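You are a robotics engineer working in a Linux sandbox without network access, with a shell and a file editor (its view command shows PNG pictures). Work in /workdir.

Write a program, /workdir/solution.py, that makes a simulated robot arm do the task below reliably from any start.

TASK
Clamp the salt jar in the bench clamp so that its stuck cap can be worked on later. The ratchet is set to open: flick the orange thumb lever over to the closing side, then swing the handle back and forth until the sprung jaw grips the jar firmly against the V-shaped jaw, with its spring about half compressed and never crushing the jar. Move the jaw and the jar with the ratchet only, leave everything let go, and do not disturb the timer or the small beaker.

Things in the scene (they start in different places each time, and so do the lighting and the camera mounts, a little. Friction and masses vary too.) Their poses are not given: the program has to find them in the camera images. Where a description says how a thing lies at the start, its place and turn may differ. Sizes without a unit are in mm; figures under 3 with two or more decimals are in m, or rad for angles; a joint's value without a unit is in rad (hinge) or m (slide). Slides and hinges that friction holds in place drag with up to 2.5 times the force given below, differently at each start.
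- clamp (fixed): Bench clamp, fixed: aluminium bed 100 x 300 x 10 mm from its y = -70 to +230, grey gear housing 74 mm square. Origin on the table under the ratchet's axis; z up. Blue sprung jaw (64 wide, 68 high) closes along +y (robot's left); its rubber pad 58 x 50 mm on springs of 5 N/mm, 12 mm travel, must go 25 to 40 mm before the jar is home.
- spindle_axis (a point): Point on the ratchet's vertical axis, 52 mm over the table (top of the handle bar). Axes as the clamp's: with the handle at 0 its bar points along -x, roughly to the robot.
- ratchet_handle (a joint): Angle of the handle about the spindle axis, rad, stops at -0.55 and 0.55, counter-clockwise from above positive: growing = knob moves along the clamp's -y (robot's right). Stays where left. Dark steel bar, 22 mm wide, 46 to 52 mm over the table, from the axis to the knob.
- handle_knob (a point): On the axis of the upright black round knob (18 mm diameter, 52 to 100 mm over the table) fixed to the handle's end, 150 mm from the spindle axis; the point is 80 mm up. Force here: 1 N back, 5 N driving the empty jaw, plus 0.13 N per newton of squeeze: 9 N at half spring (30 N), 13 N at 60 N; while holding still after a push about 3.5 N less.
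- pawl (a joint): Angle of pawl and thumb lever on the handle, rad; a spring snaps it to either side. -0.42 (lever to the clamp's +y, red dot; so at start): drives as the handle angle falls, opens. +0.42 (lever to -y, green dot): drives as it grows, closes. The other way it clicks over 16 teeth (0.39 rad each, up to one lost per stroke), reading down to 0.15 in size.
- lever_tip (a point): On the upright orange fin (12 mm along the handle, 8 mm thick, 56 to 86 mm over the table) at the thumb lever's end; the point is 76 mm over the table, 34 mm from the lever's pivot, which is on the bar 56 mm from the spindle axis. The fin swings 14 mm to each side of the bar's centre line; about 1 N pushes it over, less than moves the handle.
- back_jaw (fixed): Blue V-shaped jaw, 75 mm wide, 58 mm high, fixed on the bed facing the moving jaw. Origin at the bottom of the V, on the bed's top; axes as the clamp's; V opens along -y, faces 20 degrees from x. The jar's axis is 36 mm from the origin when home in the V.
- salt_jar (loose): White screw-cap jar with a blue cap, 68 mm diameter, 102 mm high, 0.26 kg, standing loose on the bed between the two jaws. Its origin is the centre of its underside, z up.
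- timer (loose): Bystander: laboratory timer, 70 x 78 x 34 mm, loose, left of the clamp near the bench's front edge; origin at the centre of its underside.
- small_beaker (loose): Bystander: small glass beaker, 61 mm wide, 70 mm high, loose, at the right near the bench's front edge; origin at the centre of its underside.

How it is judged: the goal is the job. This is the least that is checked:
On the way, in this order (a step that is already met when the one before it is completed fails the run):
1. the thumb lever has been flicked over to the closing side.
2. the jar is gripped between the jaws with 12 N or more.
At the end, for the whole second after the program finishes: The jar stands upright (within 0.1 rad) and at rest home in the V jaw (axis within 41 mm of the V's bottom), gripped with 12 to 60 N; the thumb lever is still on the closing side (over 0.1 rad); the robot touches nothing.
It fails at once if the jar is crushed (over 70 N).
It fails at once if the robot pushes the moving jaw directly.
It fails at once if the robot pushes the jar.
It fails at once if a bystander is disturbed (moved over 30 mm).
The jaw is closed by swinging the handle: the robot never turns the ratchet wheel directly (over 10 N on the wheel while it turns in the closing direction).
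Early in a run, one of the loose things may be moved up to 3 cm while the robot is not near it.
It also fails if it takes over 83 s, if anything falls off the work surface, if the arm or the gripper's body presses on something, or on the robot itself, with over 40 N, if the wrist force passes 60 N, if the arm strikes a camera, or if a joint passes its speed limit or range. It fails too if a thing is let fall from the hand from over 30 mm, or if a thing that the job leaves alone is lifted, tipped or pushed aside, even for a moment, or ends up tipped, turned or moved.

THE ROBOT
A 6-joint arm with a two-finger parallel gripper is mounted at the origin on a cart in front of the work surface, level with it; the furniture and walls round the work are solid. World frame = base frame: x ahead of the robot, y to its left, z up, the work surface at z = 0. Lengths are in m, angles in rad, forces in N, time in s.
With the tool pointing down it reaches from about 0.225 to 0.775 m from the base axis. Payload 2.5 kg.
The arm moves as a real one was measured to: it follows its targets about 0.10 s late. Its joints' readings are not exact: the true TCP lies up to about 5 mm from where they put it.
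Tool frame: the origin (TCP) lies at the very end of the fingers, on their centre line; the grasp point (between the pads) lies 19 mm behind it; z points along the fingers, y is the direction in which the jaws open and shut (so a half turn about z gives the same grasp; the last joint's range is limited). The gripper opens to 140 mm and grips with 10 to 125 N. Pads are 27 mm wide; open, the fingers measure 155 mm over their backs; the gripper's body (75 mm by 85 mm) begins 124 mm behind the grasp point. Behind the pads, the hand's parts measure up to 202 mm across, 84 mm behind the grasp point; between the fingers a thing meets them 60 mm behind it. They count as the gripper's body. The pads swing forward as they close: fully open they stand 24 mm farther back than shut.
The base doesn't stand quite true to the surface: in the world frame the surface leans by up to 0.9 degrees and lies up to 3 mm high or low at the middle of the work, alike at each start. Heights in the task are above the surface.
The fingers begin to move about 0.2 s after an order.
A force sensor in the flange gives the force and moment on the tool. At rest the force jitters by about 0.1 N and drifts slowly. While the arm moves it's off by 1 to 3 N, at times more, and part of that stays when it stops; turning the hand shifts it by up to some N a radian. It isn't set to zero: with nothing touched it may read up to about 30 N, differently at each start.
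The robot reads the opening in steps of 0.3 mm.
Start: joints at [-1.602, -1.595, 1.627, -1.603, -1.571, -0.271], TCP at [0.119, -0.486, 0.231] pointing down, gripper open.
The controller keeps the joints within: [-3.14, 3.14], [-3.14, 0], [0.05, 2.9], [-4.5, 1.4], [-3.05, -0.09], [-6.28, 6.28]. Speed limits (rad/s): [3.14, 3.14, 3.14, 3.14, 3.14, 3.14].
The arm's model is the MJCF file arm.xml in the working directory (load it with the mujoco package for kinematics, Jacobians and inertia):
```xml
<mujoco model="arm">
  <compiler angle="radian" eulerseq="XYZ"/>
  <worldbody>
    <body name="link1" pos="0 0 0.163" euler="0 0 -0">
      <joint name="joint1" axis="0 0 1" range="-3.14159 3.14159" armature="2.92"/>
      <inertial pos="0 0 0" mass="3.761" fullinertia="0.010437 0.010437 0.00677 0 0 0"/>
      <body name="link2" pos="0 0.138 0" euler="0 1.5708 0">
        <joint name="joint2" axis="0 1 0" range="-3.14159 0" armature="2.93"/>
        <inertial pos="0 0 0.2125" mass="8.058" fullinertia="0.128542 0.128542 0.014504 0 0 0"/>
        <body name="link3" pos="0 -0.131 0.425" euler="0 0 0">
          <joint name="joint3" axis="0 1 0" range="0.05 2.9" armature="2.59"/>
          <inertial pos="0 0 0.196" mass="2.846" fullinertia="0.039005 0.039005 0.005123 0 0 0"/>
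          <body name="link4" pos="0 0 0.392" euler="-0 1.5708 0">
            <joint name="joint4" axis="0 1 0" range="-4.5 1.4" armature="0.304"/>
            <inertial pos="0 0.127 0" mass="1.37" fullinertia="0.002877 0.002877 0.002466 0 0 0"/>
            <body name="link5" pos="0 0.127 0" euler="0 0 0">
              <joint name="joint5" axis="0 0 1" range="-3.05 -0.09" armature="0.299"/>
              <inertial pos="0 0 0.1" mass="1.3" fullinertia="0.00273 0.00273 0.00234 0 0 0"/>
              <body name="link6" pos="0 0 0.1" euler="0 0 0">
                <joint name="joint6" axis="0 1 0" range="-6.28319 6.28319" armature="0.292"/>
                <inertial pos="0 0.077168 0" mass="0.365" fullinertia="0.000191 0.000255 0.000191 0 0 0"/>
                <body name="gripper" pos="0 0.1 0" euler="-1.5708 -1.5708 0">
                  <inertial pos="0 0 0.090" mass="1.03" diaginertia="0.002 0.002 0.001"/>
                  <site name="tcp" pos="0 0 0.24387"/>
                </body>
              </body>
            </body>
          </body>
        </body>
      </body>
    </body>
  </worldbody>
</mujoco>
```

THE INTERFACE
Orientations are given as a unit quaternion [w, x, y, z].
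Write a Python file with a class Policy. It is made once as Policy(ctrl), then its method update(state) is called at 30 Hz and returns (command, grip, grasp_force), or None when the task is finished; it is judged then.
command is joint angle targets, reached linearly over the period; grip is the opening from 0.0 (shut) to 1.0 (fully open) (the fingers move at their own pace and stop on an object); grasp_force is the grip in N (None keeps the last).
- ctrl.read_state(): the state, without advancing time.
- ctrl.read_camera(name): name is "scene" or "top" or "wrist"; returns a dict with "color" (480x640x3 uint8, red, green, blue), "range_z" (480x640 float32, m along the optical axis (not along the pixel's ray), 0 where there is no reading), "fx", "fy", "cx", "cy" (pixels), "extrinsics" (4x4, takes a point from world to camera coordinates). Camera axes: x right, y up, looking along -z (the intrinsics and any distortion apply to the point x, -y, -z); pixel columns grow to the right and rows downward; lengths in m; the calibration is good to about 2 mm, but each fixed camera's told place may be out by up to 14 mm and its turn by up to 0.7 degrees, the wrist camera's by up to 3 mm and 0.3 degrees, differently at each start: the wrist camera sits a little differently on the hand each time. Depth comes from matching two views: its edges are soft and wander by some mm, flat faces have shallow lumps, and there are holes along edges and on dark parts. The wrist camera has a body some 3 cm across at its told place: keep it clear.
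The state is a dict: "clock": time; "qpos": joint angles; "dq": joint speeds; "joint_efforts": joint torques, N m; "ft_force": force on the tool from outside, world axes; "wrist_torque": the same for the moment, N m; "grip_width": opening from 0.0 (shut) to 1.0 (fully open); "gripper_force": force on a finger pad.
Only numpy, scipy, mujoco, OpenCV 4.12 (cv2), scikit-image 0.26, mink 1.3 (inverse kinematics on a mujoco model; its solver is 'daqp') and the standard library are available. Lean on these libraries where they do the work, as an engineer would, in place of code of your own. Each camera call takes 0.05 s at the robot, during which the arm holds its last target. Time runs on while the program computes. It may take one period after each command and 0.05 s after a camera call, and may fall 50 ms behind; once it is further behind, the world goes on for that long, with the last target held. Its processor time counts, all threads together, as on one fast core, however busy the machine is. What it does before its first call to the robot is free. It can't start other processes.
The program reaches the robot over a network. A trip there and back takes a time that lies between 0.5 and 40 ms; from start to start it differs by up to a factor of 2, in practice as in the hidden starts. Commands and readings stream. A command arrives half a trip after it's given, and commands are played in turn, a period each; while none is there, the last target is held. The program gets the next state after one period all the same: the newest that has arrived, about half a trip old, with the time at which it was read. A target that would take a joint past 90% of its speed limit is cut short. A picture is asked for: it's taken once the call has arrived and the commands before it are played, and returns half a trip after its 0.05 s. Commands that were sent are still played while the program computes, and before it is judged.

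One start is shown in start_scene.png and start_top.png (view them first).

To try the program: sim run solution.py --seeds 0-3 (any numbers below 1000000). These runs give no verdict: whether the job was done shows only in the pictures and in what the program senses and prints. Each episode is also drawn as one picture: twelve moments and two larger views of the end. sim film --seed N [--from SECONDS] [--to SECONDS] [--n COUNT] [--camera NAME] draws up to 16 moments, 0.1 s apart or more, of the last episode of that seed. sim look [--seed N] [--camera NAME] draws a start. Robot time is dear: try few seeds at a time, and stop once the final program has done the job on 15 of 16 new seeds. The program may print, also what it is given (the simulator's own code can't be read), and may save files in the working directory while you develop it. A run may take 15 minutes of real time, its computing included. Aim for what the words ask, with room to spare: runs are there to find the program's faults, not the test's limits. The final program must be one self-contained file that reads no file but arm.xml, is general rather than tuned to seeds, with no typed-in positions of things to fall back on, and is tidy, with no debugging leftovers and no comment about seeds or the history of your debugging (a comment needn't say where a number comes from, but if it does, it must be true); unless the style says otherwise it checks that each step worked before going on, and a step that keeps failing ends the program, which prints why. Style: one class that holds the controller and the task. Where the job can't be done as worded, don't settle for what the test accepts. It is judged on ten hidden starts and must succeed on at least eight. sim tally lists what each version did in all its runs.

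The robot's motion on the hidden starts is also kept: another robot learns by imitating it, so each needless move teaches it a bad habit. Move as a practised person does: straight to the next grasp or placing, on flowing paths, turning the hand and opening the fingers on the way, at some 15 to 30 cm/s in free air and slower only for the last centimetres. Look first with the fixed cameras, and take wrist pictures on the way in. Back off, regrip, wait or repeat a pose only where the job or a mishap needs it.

View /workdir/start_scene.png

View /workdir/start_top.png

```bash
cd /workdir; ls -la; sim --help; cat arm.xml | head -50; nproc; which python python3; python3 -c "import mujoco, cv2, mink; print(mujoco.__version__)"
```

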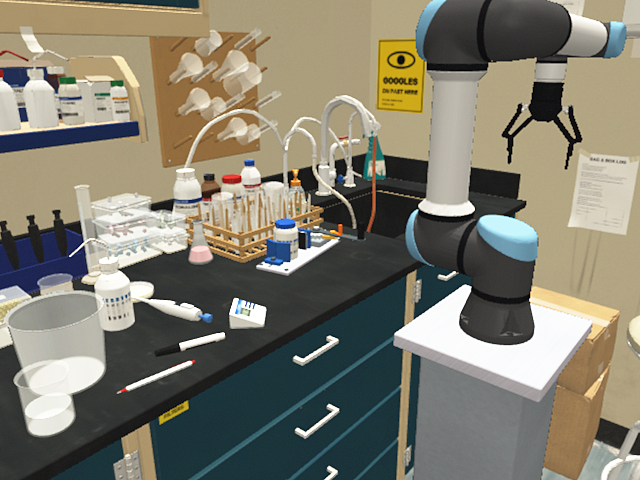

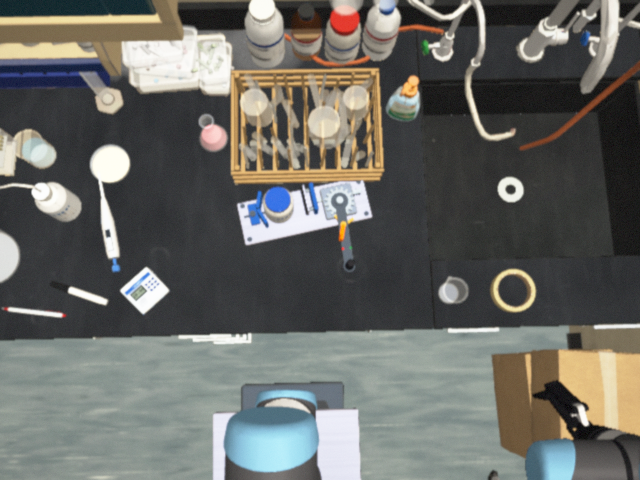

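```text
total 956
drwxr-xr-x  3 agent agent   4096 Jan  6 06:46 .
drwxr-xr-x 23 root  root    4096 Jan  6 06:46 ..
-rw-r--r--  1 agent agent   1910 Jan  1  1970 arm.xml
drwxr-xr-x  2 agent agent   4096 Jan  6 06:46 pics
-rw-r--r--  1 agent agent 471192 Jan  1  1970 start_scene.png
-rw-r--r--  1 agent agent 485894 Jan  1  1970 start_top.png
usage: sim [-h] {run,look,film,tally} ...

positional arguments:
  {run,look,film,tally}

options:
  -h, --help            show this help message and exit
<mujoco model="arm">
  <compiler angle="radian" eulerseq="XYZ"/>
  <worldbody>
    <body name="link1" pos="0 0 0.163" euler="0 0 -0">
      <joint name="joint1" axis="0 0 1" range="-3.14159 3.14159" armature="2.92"/>
      <inertial pos="0 0 0" mass="3.761" fullinertia="0.010437 0.010437 0.00677 0 0 0"/>
      <body name="link2" pos="0 0.138 0" euler="0 1.5708 0">
        <joint name="joint2" axis="0 1 0" range="-3.14159 0" armature="2.93"/>
        <inertial pos="0 0 0.2125" mass="8.058" fullinertia="0.128542 0.128542 0.014504 0 0 0"/>
        <body name="link3" pos="0 -0.131 0.425" euler="0 0 0">
          <joint name="joint3" axis="0 1 0" range="0.05 2.9" armature="2.59"/>
          <inertial pos="0 0 0.196" mass="2.846" fullinertia="0.039005 0.039005 0.005123 0 0 0"/>
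          <body name="link4" pos="0 0 0.392" euler="-0 1.5708 0">
            <joint name="joint4" axis="0 1 0" range="-4.5 1.4" armature="0.304"/>
            <inertial pos="0 0.127 0" mass="1.37" fullinertia="0.002877 0.002877 0.002466 0 0 0"/>
            <body name="link5" pos="0 0.127 0" euler="0 0 0">
              <joint name="joint5" axis="0 0 1" range="-3.05 -0.09" armature="0.299"/>
              <inertial pos="0 0 0.1" mass="1.3" fullinertia="0.00273 0.00273 0.00234 0 0 0"/>
              <body name="link6" pos="0 0 0.1" euler="0 0 0">
                <joint name="joint6" axis="0 1 0" range="-6.28319 6.28319" armature="0.292"/>
                <inertial pos="0 0.077168 0" mass="0.365" fullinertia="0.000191 0.000255 0.000191 0 0 0"/>
                <body name="gripper" pos="0 0.1 0" euler="-1.5708 -1.5708 0">
                  <inertial pos="0 0 0.090" mass="1.03" diaginertia="0.002 0.002 0.001"/>
                  <site name="tcp" pos="0 0 0.24387"/>
                </body>
              </body>
            </body>
          </body>
        </body>
      </body>
    </body>
  </worldbody>
</mujoco>4
/bin/python
/bin/python3
3.10.0
```

```bash
cd /workdir; for c in run look film tally; do sim $c --help; done; ls pics; sim tally
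```

```bash
cd /workdir; python3 -c "
import cv2
a=cv2.imread('start_top.png');b=cv2.imread('start_scene.png')
cv2.imwrite('/tmp/z.png',np:=cv2.vconcat([cv2.resize(a[160:300,220:400],None,fx=5,fy=5,interpolation=cv2.INTER_CUBIC),cv2.resize(b[190:290,220:400],None,fx=5,fy=5,interpolation=cv2.INTER_CUBIC)]))"
```

View /tmp/z.png

```text
usage: sim run [-h] [--seeds SEEDS] [--film] program

positional arguments:
  program

options:
  -h, --help     show this help message and exit
  --seeds SEEDS
  --film
usage: sim look [-h] [--seed SEED] [--camera CAMERA]

options:
  -h, --help       show this help message and exit
  --seed SEED
  --camera CAMERA
usage: sim film [-h] [--seed SEED] [--from START] [--to STOP] [--n N]
                [--camera CAMERA]

options:
  -h, --help       show this help message and exit
  --seed SEED
  --from START
  --to STOP
  --n N
  --camera CAMERA
usage: sim tally [-h] [program]

positional arguments:
  program

options:
  -h, --help  show this help message and exit
no runs yet
```

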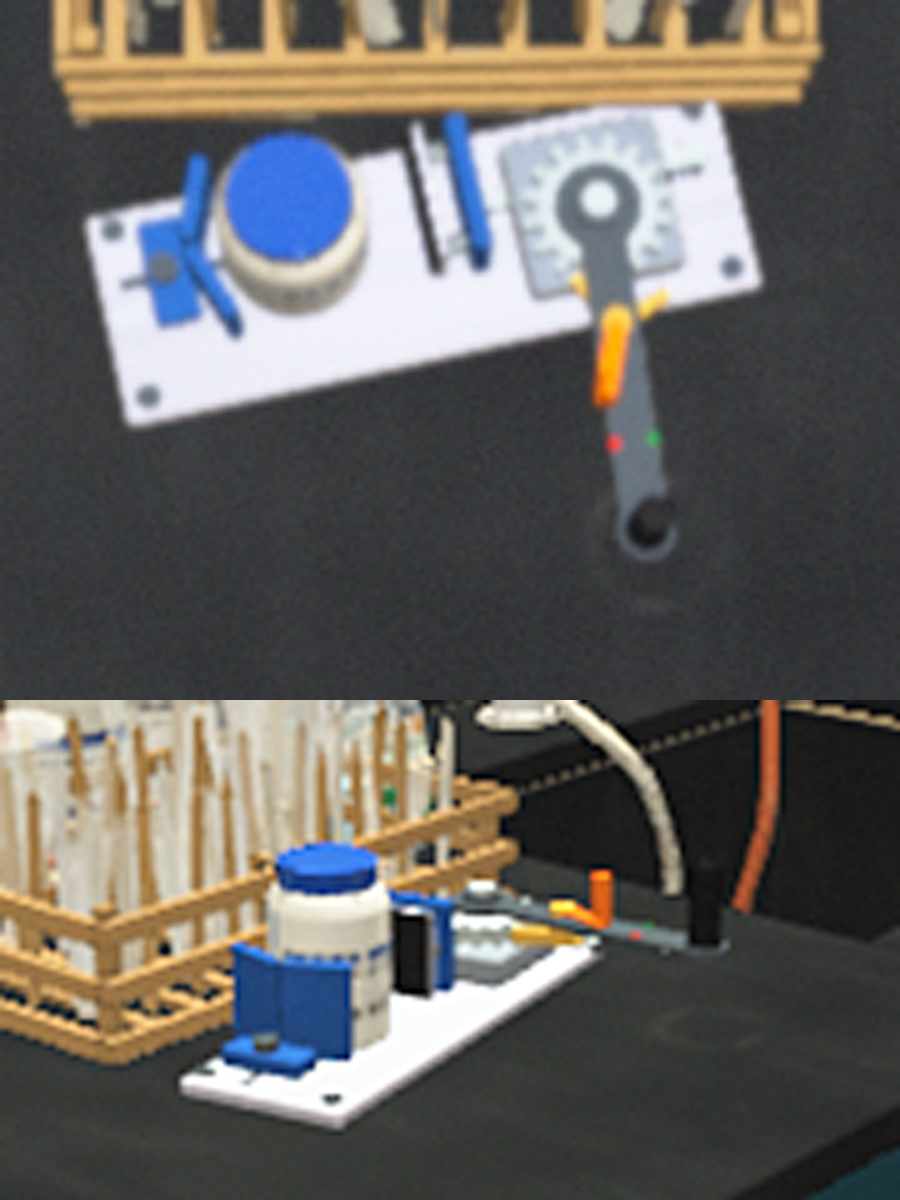

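```bash
cd /workdir; mkdir -p data; cat > probe0.py <<'E'
import pickle, time, os
class Policy:
    def __init__(s, ctrl):
        s.c=ctrl
    def update(s, st):
        d={n:s.c.read_camera(n) for n in ('top','scene','wrist')}
        d['st']=st
        n=len([f for f in os.listdir('data') if f.startswith('p0')])
        pickle.dump(d,open(f'data/p0_{time.time_ns()}.pkl','wb'))
        print(st)
        for n in ('top','scene','wrist'): print(n,{k:v for k,v in d[n].items() if k not in('color','range_z')})
        return None
E
time sim run probe0.py --seeds 0-5 | head -120; ls data pics
```

```text
seed 0: ran (1.55 s)
  peaks (forces smoothed over 0.04 s; joint_speed as a share of its limit): {'wrist_N': 0.03, 'joint_speed': 0.0}
  printed:
    {'clock': 0.0, 'qpos': array([-1.602312, -1.594512,  1.627224, -1.6035  , -1.5708  , -0.271332]), 'dq': array([ 0.00206361, -0.00080988, -0.00268845, -0.00183434, -0.00222339,
           -0.00034343]), 'joint_efforts': array([ 1.99625645e-02, -2.27359628e+01, -2.37038584e+01, -2.67538039e+00,
           -1.34382966e-02,  1.32612215e-02]), 'ft_force': array([  8.34622062,  15.83124997, -26.50393489]), 'wrist_torque': array([ 0.55098494, -0.02980786,  0.15633644]), 'gripper_force': 0.0, 'grip_width': 0.9998214285714286}
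    top {'fx': 612.4313373468515, 'fy': 612.4313373468515, 'cx': 314.58622820723485, 'cy': 235.12153851803984, 'extrinsics': array([[-0.00311411, -0.99997562,  0.00624964, -0.03817798],
           [ 0.98257327, -0.00189829,  0.18586598, -0.53354223],
           [-0.18584958,  0.00671954,  0.98255523, -1.29104314],
           [ 0.        ,  0.        ,  0.        ,  1.        ]])}
    scene {'fx': 533.1423158973492, 'fy': 533.1423158973492, 'cx': 327.01851868184326, 'cy': 237.08128313755535, 'extrinsics': array([[-0.77689617, -0.62910794, -0.02560335,  0.33076576],
           [ 0.17922545, -0.25994454,  0.94884513, -0.16630634],
           [-0.60358146,  0.73256538,  0.31470207, -1.10742072],
           [ 0.        ,  0.        ,  0.        ,  1.        ]])}
    wrist {'fx': 392.7954096332348, 'fy': 392.7954096332348, 'cx': 326.0215583488821, 'cy': 238.729640927981, 'extrinsics': array([[-9.71162885e-01, -2.38416546e-01, -4.49356660e-04,
            -1.56965158e-02],
           [ 2.31897732e-01, -9.44168142e-01, -2.34029831e-01,
            -4.57099888e-01],
           [ 5.53723159e-02, -2.27385291e-01,  9.72229313e-01,
            -5.77900344e-01],
           [ 0.00000000e+00,  0.00000000e+00,  0.00000000e+00,
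             1.00000000e+00]])}
seed 1: ran (1.51 s)
  peaks (forces smoothed over 0.04 s; joint_speed as a share of its limit): {'wrist_N': 0.03, 'joint_speed': 0.0}
  printed:
    {'clock': 0.0, 'qpos': array([-1.6023  , -1.594488,  1.6272  , -1.603512, -1.5708  , -0.271296]), 'dq': array([-0.0001652 ,  0.00076128, -0.00221309, -0.00062708,  0.00397871,
            0.00246883]), 'joint_efforts': array([ 2.70850526e-02, -2.27790324e+01, -2.36876024e+01, -2.67050271e+00,
            2.28563176e-02,  3.07093694e-02]), 'ft_force': array([  2.29946611, -15.24225236,  -6.83844141]), 'wrist_torque': array([ 0.04357674, -0.0113638 ,  0.04913093]), 'gripper_force': 0.0, 'grip_width': 0.9998214285714286}
    top {'fx': 612.4313373468515, 'fy': 612.4313373468515, 'cx': 314.58622820723485, 'cy': 235.12153851803984, 'extrinsics': array([[-0.01879102, -0.99981927,  0.0028852 , -0.03699265],
           [ 0.98654523, -0.01807265,  0.16248659, -0.49161704],
           [-0.16240509,  0.00589967,  0.98670653, -1.29430982],
           [ 0.        ,  0.        ,  0.        ,  1.        ]])}
    scene {'fx': 533.1423158973492, 'fy': 533.1423158973492, 'cx': 327.01851868184326, 'cy': 237.08128313755535, 'extrinsics': array([[-0.75521424, -0.65543378, -0.00761666,  0.38384624],
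           [ 0.19986703, -0.24132949,  0.94963848, -0.17117268],
           [-0.62426326,  0.71565819,  0.31325507, -1.09904009],
           [ 0.        ,  0.        ,  0.        ,  1.        ]])}
    wrist {'fx': 392.7954096332348, 'fy': 392.7954096332348, 'cx': 326.0215583488821, 'cy': 238.729640927981, 'extrinsics': array([[-9.71162851e-01, -2.38416684e-01, -4.49492130e-04,
            -1.56958797e-02],
           [ 2.31897897e-01, -9.44168102e-01, -2.34029828e-01,
            -4.57100678e-01],
           [ 5.53722194e-02, -2.27385311e-01,  9.72229313e-01,
            -5.77897535e-01],
           [ 0.00000000e+00,  0.00000000e+00,  0.00000000e+00,
             1.00000000e+00]])}
seed 2: ran (1.51 s)
  peaks (forces smoothed over 0.04 s; joint_speed as a share of its limit): {'wrist_N': 0.03, 'joint_speed': 0.0}
  printed:
    {'clock': 0.0, 'qpos': array([-1.602276, -1.594488,  1.627212, -1.6035  , -1.570812, -0.271284]), 'dq': array([-0.00056713, -0.00125103,  0.00258878,  0.00066995,  0.002417  ,
           -0.00271335]), 'joint_efforts': array([ 2.00805560e-02, -2.28079843e+01, -2.37051419e+01, -2.67603516e+00,
           -1.04580218e-02, -2.35358127e-02]), 'ft_force': array([ -0.62590448,  -5.68503544, -22.78484228]), 'wrist_torque': array([ 0.09985609, -0.34886394,  0.08517321]), 'gripper_force': 0.0, 'grip_width': 0.9998214285714286}
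    top {'fx': 612.4313373468515, 'fy': 612.4313373468515, 'cx': 314.58622820723485, 'cy': 235.12153851803984, 'extrinsics': array([[-3.02250936e-02, -9.99526472e-01, -5.76848095e-03,
            -3.32647556e-02],
           [ 9.82239651e-01, -3.07705463e-02,  1.85090362e-01,
            -5.22221463e-01],
           [-1.85180216e-01, -7.16571989e-05,  9.82704575e-01,
            -1.32131334e+00],
           [ 0.00000000e+00,  0.00000000e+00,  0.00000000e+00,
             1.00000000e+00]])}
    scene {'fx': 533.1423158973492, 'fy': 533.1423158973492, 'cx': 327.01851868184326, 'cy': 237.08128313755535, 'extrinsics': array([[-0.7611654 , -0.64855618, -0.00145426,  0.34180658],
           [ 0.20631823, -0.24426599,  0.94750563, -0.16816306],
           [-0.61486586,  0.72090846,  0.31973579, -1.11201293],
           [ 0.        ,  0.        ,  0.        ,  1.        ]])}
    wrist {'fx': 392.7954096332348, 'fy': 392.7954096332348, 'cx': 326.0215583488821, 'cy': 238.729640927981, 'extrinsics': array([[-9.71162851e-01, -2.38416684e-01, -4.49492130e-04,
            -1.56901236e-02],
           [ 2.31897897e-01, -9.44168102e-01, -2.34029828e-01,
            -4.57105698e-01],
           [ 5.53722194e-02, -2.27385311e-01,  9.72229313e-01,
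            -5.77892922e-01],
           [ 0.00000000e+00,  0.00000000e+00,  0.00000000e+00,
             1.00000000e+00]])}
seed 3: ran (1.51 s)
  peaks (forces smoothed over 0.04 s; joint_speed as a share of its limit): {'wrist_N': 0.03, 'joint_speed': 0.0}
  printed:
    {'clock': 0.0, 'qpos': array([-1.602288, -1.5945  ,  1.6272  , -1.6035  , -1.570776, -0.271296]), 'dq': array([-0.00109792,  0.00180349,  0.00089192,  0.00131153, -0.00017266,
           -0.00195647]), 'joint_efforts': array([-7.40934967e-03, -2.28566264e+01, -2.37125414e+01, -2.63918666e+00,
            5.04103161e-03, -4.58679061e-03]), 'ft_force': array([7.51799966, 0.08373104, 0.92467565]), 'wrist_torque': array([-0.01134905, -0.09534749,  0.06620574]), 'gripper_force': 0.0, 'grip_width': 0.9998214285714286}
    top {'fx': 612.4313373468515, 'fy': 612.4313373468515, 'cx': 314.58622820723485, 'cy': 235.12153851803984, 'extrinsics': array([[-0.01203271, -0.99991901,  0.00414677, -0.0517357 ],
           [ 0.98550595, -0.01115728,  0.16927356, -0.51305839],
           [-0.16921358,  0.00612348,  0.98556038, -1.3202066 ],
           [ 0.        ,  0.        ,  0.        ,  1.        ]])}
    scene {'fx': 533.1423158973492, 'fy': 533.1423158973492, 'cx': 327.01851868184326, 'cy': 237.08128313755535, 'extrinsics': array([[-0.75220371, -0.65853025,  0.02296714,  0.3604163 ],
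           [ 0.21665125, -0.21425112,  0.95244879, -0.20050549],
           [-0.6222956 ,  0.72141137,  0.30383189, -1.11085328],
           [ 0.        ,  0.        ,  0.        ,  1.        ]])}
    wrist {'fx': 392.7954096332348, 'fy': 392.7954096332348, 'cx': 326.0215583488821, 'cy': 238.729640927981, 'extrinsics': array([[-9.71162851e-01, -2.38416684e-01, -4.49492130e-04,
            -1.56943683e-02],
           [ 2.31897897e-01, -9.44168102e-01, -2.34029828e-01,
            -4.57101727e-01],
           [ 5.53722194e-02, -2.27385311e-01,  9.72229313e-01,
            -5.77899285e-01],
           [ 0.00000000e+00,  0.00000000e+00,  0.00000000e+00,
             1.00000000e+00]])}
seed 4: ran (1.52 s)
  peaks (forces smoothed over 0.04 s; joint_speed as a share of its limit): {'wrist_N': 0.03, 'joint_speed': 0.0}
  printed:
    {'clock': 0.0, 'qpos': array([-1.602288, -1.594488,  1.627212, -1.603488, -1.570788, -0.271296]), 'dq': array([ 9.96437667e-05,  9.56339559e-04, -3.77559885e-04, -1.93160673e-03,
           -1.02354752e-03,  4.23248815e-04]), 'joint_efforts': array([ 1.43525631e-02, -2.28334683e+01, -2.37126885e+01, -2.66301021e+00,
           -3.98314333e-02, -1.78500232e-02]), 'ft_force': array([-18.83984736,  -1.67939444,  -5.63918212]), 'wrist_torque': array([-0.09079981,  0.52214783,  0.15750801]), 'gripper_force': 0.0, 'grip_width': 0.9998214285714286}
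    top {'fx': 612.4313373468515, 'fy': 612.4313373468515, 'cx': 314.58622820723485, 'cy': 235.12153851803984, 'extrinsics': array([[-0.03723801, -0.99929226,  0.00532113, -0.03704668],
           [ 0.98129286, -0.03555976,  0.18920842, -0.5293485 ],
           [-0.18888529,  0.01226734,  0.98192253, -1.27279766],
           [ 0.        ,  0.        ,  0.        ,  1.        ]])}
    scene {'fx': 533.1423158973492, 'fy': 533.1423158973492, 'cx': 327.01851868184326, 'cy': 237.08128313755535, 'extrinsics': array([[-0.76158029, -0.64796321,  0.01179577,  0.36171311],
           [ 0.21809416, -0.2391112 ,  0.94618221, -0.18793664],
           [-0.61027076,  0.72316631,  0.32341937, -1.12760984],
           [ 0.        ,  0.        ,  0.        ,  1.        ]])}
    wrist {'fx': 392.7954096332348, 'fy': 392.7954096332348, 'cx': 326.0215583488821, 'cy': 238.729640927981, 'extrinsics': array([[-9.71162874e-01, -2.38416590e-01, -4.49393343e-04,
            -1.56976318e-02],
           [ 2.31897787e-01, -9.44168146e-01, -2.34029762e-01,
            -4.57099312e-01],
           [ 5.53722748e-02, -2.27385229e-01,  9.72229329e-01,
            -5.77897265e-01],
           [ 0.00000000e+00,  0.00000000e+00,  0.00000000e+00,
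             1.00000000e+00]])}
seed 5: ran (1.51 s)
  peaks (forces smoothed over 0.04 s; joint_speed as a share of its limit): {'wrist_N': 0.03, 'joint_speed': 0.0}
  printed:
    {'clock': 0.0, 'qpos': array([-1.602288, -1.594512,  1.6272  , -1.603524, -1.570788, -0.27132 ]), 'dq': array([ 0.0013277 ,  0.00359466, -0.00103213, -0.00336962,  0.0014574 ,
           -0.0003941 ]), 'joint_efforts': array([ 1.76013754e-02, -2.28936657e+01, -2.37455862e+01, -2.64787181e+00,
           -4.86467774e-02,  1.54145725e-02]), 'ft_force': array([  3.53527107, -18.58890169,  -3.66631452]), 'wrist_torque': array([-1.26452124, -0.12400391, -0.59697676]), 'gripper_force': 0.0, 'grip_width': 0.9998214285714286}
data:
p0_1799218034749827071.pkl
p0_1799218034865889864.pkl
p0_1799218034930736740.pkl
p0_1799218035046395373.pkl
p0_1799218039681661247.pkl
p0_1799218039773574171.pkl

pics:

real	0m12.092s
user	0m0.029s
sys	0m0.004s
```

```bash
cd /workdir; cat > /tmp/v.py <<'E'
import pickle,glob,cv2,numpy as np,mujoco
np.set_printoptions(precision=4,suppress=True)
fs=sorted(glob.glob('data/p0*'))
ims=[];ds=[]
for f in fs:
    d=pickle.load(open(f,'rb'))
    ims.append(cv2.resize(d['top']['color'][120:360,160:480,::-1],None,fx=2,fy=2,interpolation=cv2.INTER_CUBIC))
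c=d['top'];z=c['range_z'];v,u=np.mgrid[:480,:640]
P=np.stack([(u-c['cx'])/c['fx']*z,-(v-c['cy'])/c['fy']*z,-z],-1);T=np.linalg.inv(c['extrinsics']);W=P@T[:3,:3].T+T[:3,3]
h=cv2.applyColorMap(np.clip((W[...,2]+.02)/.14*255,0,255).astype('u1'),cv2.COLORMAP_TURBO);h[z==0]=0
cv2.imwrite('/tmp/a.png',cv2.vconcat([cv2.hconcat(ims[:3]),cv2.hconcat(ims[3:6])]))
cv2.imwrite('/tmp/b.png',cv2.hconcat([cv2.resize(h[120:360,160:480],None,fx=2,fy=2),d['wrist']['color'][...,::-1].copy()]))
m=mujoco.MjModel.from_xml_path('arm.xml');D=mujoco.MjData(m);D.qpos[:]=d['st']['qpos'];mujoco.mj_forward(m,D)
H=np.eye(4);H[:3,:3]=D.site_xmat[0].reshape(3,3);H[:3,3]=D.site_xpos[0];print(H);print(np.linalg.inv(H)@np.linalg.inv(d['wrist']['extrinsics']));print(T,np.linalg.inv(d['scene']['extrinsics']))
print(d['top'].keys())
E
python3 /tmp/v.py
```

View /tmp/a.png

View /tmp/b.png

```text
[[ 0.2375 -0.9714  0.      0.1188]
 [-0.9714 -0.2375  0.     -0.4857]
 [-0.     -0.     -1.      0.2312]
 [ 0.      0.      0.      1.    ]]
[[ 0.0009  0.9722  0.234   0.0797]
 [ 1.     -0.001   0.0002  0.0154]
 [ 0.0004  0.234  -0.9722 -0.2237]
 [ 0.      0.      0.      1.    ]]
[[-0.0372  0.9813 -0.1889  0.2777]
 [-0.9993 -0.0356  0.0123 -0.0402]
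 [ 0.0053  0.1892  0.9819  1.3501]
 [ 0.      0.      0.      1.    ]] [[-0.7616  0.2181 -0.6103 -0.3717]
 [-0.648  -0.2391  0.7232  1.0049]
 [ 0.0118  0.9462  0.3234  0.5382]
 [ 0.      0.      0.      1.    ]]
dict_keys(['color', 'range_z', 'fx', 'fy', 'cx', 'cy', 'extrinsics'])
```

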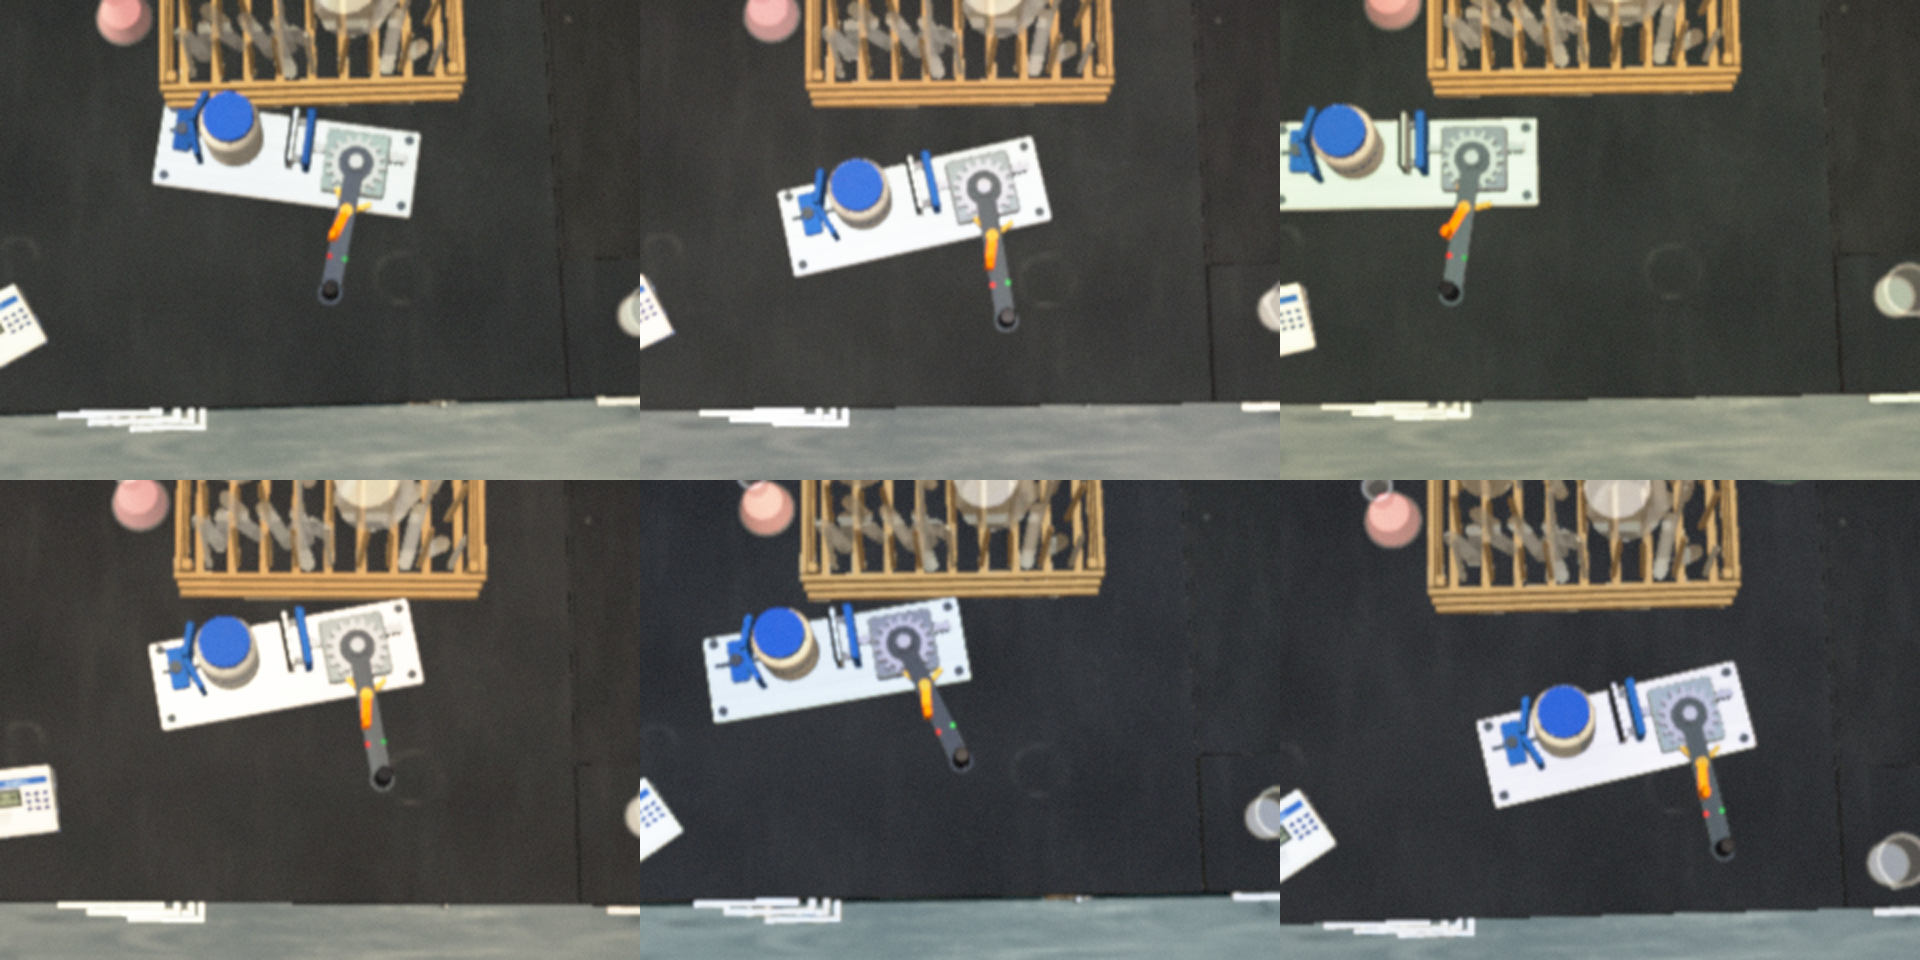

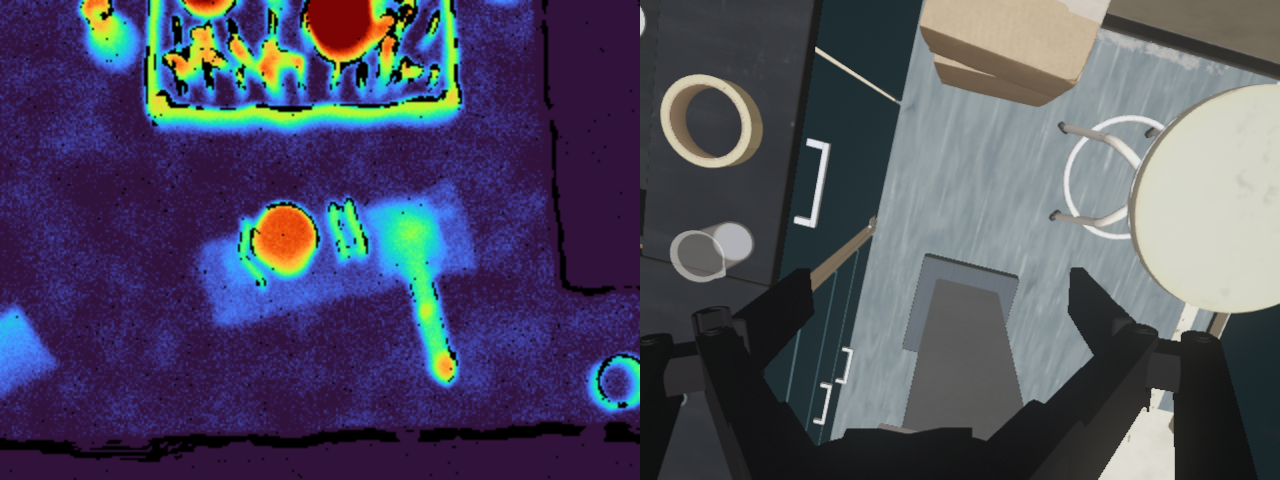

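```bash
cd /workdir; cat > common.py <<'E'
import numpy as np, cv2, mujoco
from scipy.spatial.transform import Rotation as Rot
def rz(a):
    c,s=np.cos(a),np.sin(a); return np.array([[c,-s,0],[s,c,0],[0,0,1.]])
def project(cam,P):
    E=cam['extrinsics'];p=P@E[:3,:3].T+E[:3,3]
    return np.stack([cam['cx']+cam['fx']*p[...,0]/-p[...,2],cam['cy']-cam['fy']*p[...,1]/-p[...,2]],-1)
def sample(cam,P):
    uv=project(cam,P).astype('f4')
    return cv2.remap(cam['color'],uv[...,0],uv[...,1],cv2.INTER_LINEAR)
def coarse(cam):
    s=.003
    xs,ys=np.arange(.25,.85,s),np.arange(-.45,.5,s)
    X,Y=np.meshgrid(xs,ys,indexing='ij')
    im=sample(cam,np.stack([X,Y,0*X+.01],-1)).astype('f4')
    pale=np.clip((im.min(-1)-90)/60,0,1)
    g=np.arange(-60,61)*s;U,V=np.meshgrid(g,g,indexing='ij');best=(-9,)
    for a in np.arange(-.6,.61,.03):
        u,v=np.abs(U*np.cos(a)+V*np.sin(a)),np.abs(-U*np.sin(a)+V*np.cos(a))
        d=np.maximum(u-.05,v-.15)
        i,o=(d<0)&(d>-.012),(d>0)&(d<.012)
        r=cv2.matchTemplate(pale,(i/i.sum()-o/o.sum()).astype('f4'),cv2.TM_CCORR)
        _,m,_,(j,k)=cv2.minMaxLoc(r)
        if m>best[0]:best=(m,a,xs[k+60],ys[j+60])
    m,a,x,y=best
    return m,a,np.array([x,y,0])+rz(a)@[0,-.08,0]
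class Arm:
    def __init__(s):
        s.m=mujoco.MjModel.from_xml_path('arm.xml');s.d=mujoco.MjData(s.m)
    def fk(s,q):
        s.d.qpos[:]=q;mujoco.mj_kinematics(s.m,s.d);mujoco.mj_comPos(s.m,s.d)
        return s.d.site_xpos[0].copy(),s.d.site_xmat[0].reshape(3,3).copy()
    def ik(s,p,R,q):
        q=q.copy();J=np.zeros((6,6))
        for _ in range(30):
            pp,RR=s.fk(q);e=np.r_[p-pp,Rot.from_matrix(R@RR.T).as_rotvec()]
            if np.abs(e).max()<1e-6:break
            mujoco.mj_jacSite(s.m,s.d,J[:3],J[3:],0);dq=np.linalg.solve(J,e);q+=dq/max(1,np.abs(dq).max()/.3)
        return q
def down(a): return rz(a)@np.diag([1.,-1,-1])
E
cat > probe1.py <<'E'
import sys;sys.path.insert(0,'.')
import pickle,time
E
cat common.py >> probe1.py; cat >> probe1.py <<'E'
class Policy:
    def __init__(s,c): s.c=c;s.a=Arm();s.g=s.run();s.out=[]
    def update(s,st): s.st=st;return next(s.g,None)
    def go(s,p,R,T,g):
        q0=s.q;q1=s.a.ik(p,R,q0+[np.arctan2(p[1],p[0])-.3-q0[0],0,0,0,0,0]);n=int(T*30)
        for i in range(1,n+1):
            t=i/n;yield q0+(q1-q0)*t**3*(10-15*t+6*t*t),g,20
        s.q=q1
        for i in range(8): yield q1,g,20
        s.out.append({'st':s.st,'wrist':s.c.read_camera('wrist'),'top':s.c.read_camera('top')})
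    def run(s):
        s.q=s.st['qpos'].copy()
        m,a,o=coarse(s.c.read_camera('top'));print(m,a,o)
        yield from s.go(o+rz(a)@[-.087,0,.17],down(a),3,.43)
        yield from s.go(o+rz(a)@[-.087,0,.125],down(a),.7,.43)
        pickle.dump((a,o,s.out),open(f'data/p1_{time.time_ns()}.pkl','wb'))
E
python3 -c "
from common import *
import glob,pickle,time
for f in sorted(glob.glob('data/p0*')):
    t=time.time();print(coarse(pickle.load(open(f,'rb'))['top']),time.time()-t)
" && sim run probe1.py --seeds 0-1
python3 -c "
import glob,pickle,cv2
r=[cv2.hconcat([x['wrist']['color'][...,::-1].copy() for x in o]+[o[1]['top']['color'][...,::-1].copy()]) for a,_,o in [pickle.load(open(f,'rb')) for f in sorted(glob.glob('data/p1*'))]]
cv2.imwrite('/tmp/a.png',cv2.vconcat(r))"
```

View /tmp/a.png

```text
(0.7061989307403564, np.float64(-0.14999999999999958), array([ 0.60404495, -0.10310169,  0.        ])) 0.06597089767456055
(0.745810866355896, np.float64(0.21000000000000074), array([ 0.56367679, -0.09624247,  0.        ])) 0.055323123931884766
(0.7567061185836792, np.float64(5.551115123125783e-16), array([0.577, 0.082, 0.   ])) 0.04784107208251953
(0.7358459234237671, np.float64(0.18000000000000071), array([ 0.60932237, -0.0907075 ,  0.        ])) 0.04823660850524902
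(0.734700083732605, np.float64(0.1500000000000007), array([ 0.60395505, -0.00710169,  0.        ])) 0.05920910835266113
(0.7472692728042603, np.float64(0.21000000000000074), array([ 0.52467679, -0.16224247,  0.        ])) 0.04960989952087402
seed 0: ran (5.95 s)
  peaks (forces smoothed over 0.04 s; joint_speed as a share of its limit): {'wrist_N': 0.68, 'joint_speed': 0.23}
  printed:
    0.7358459234237671 0.18000000000000071 [ 0.60932237 -0.0907075   0.        ]
seed 1: ran (5.88 s)
  peaks (forces smoothed over 0.04 s; joint_speed as a share of its limit): {'wrist_N': 0.69, 'joint_speed': 0.3}
  printed:
    0.7567061185836792 5.551115123125783e-16 [0.577 0.082 0.   ]
seed 0 drawn, picture: /workdir/pics/film_8_0.png
seed 1 drawn, picture: /workdir/pics/film_8_1.png
2 run
```

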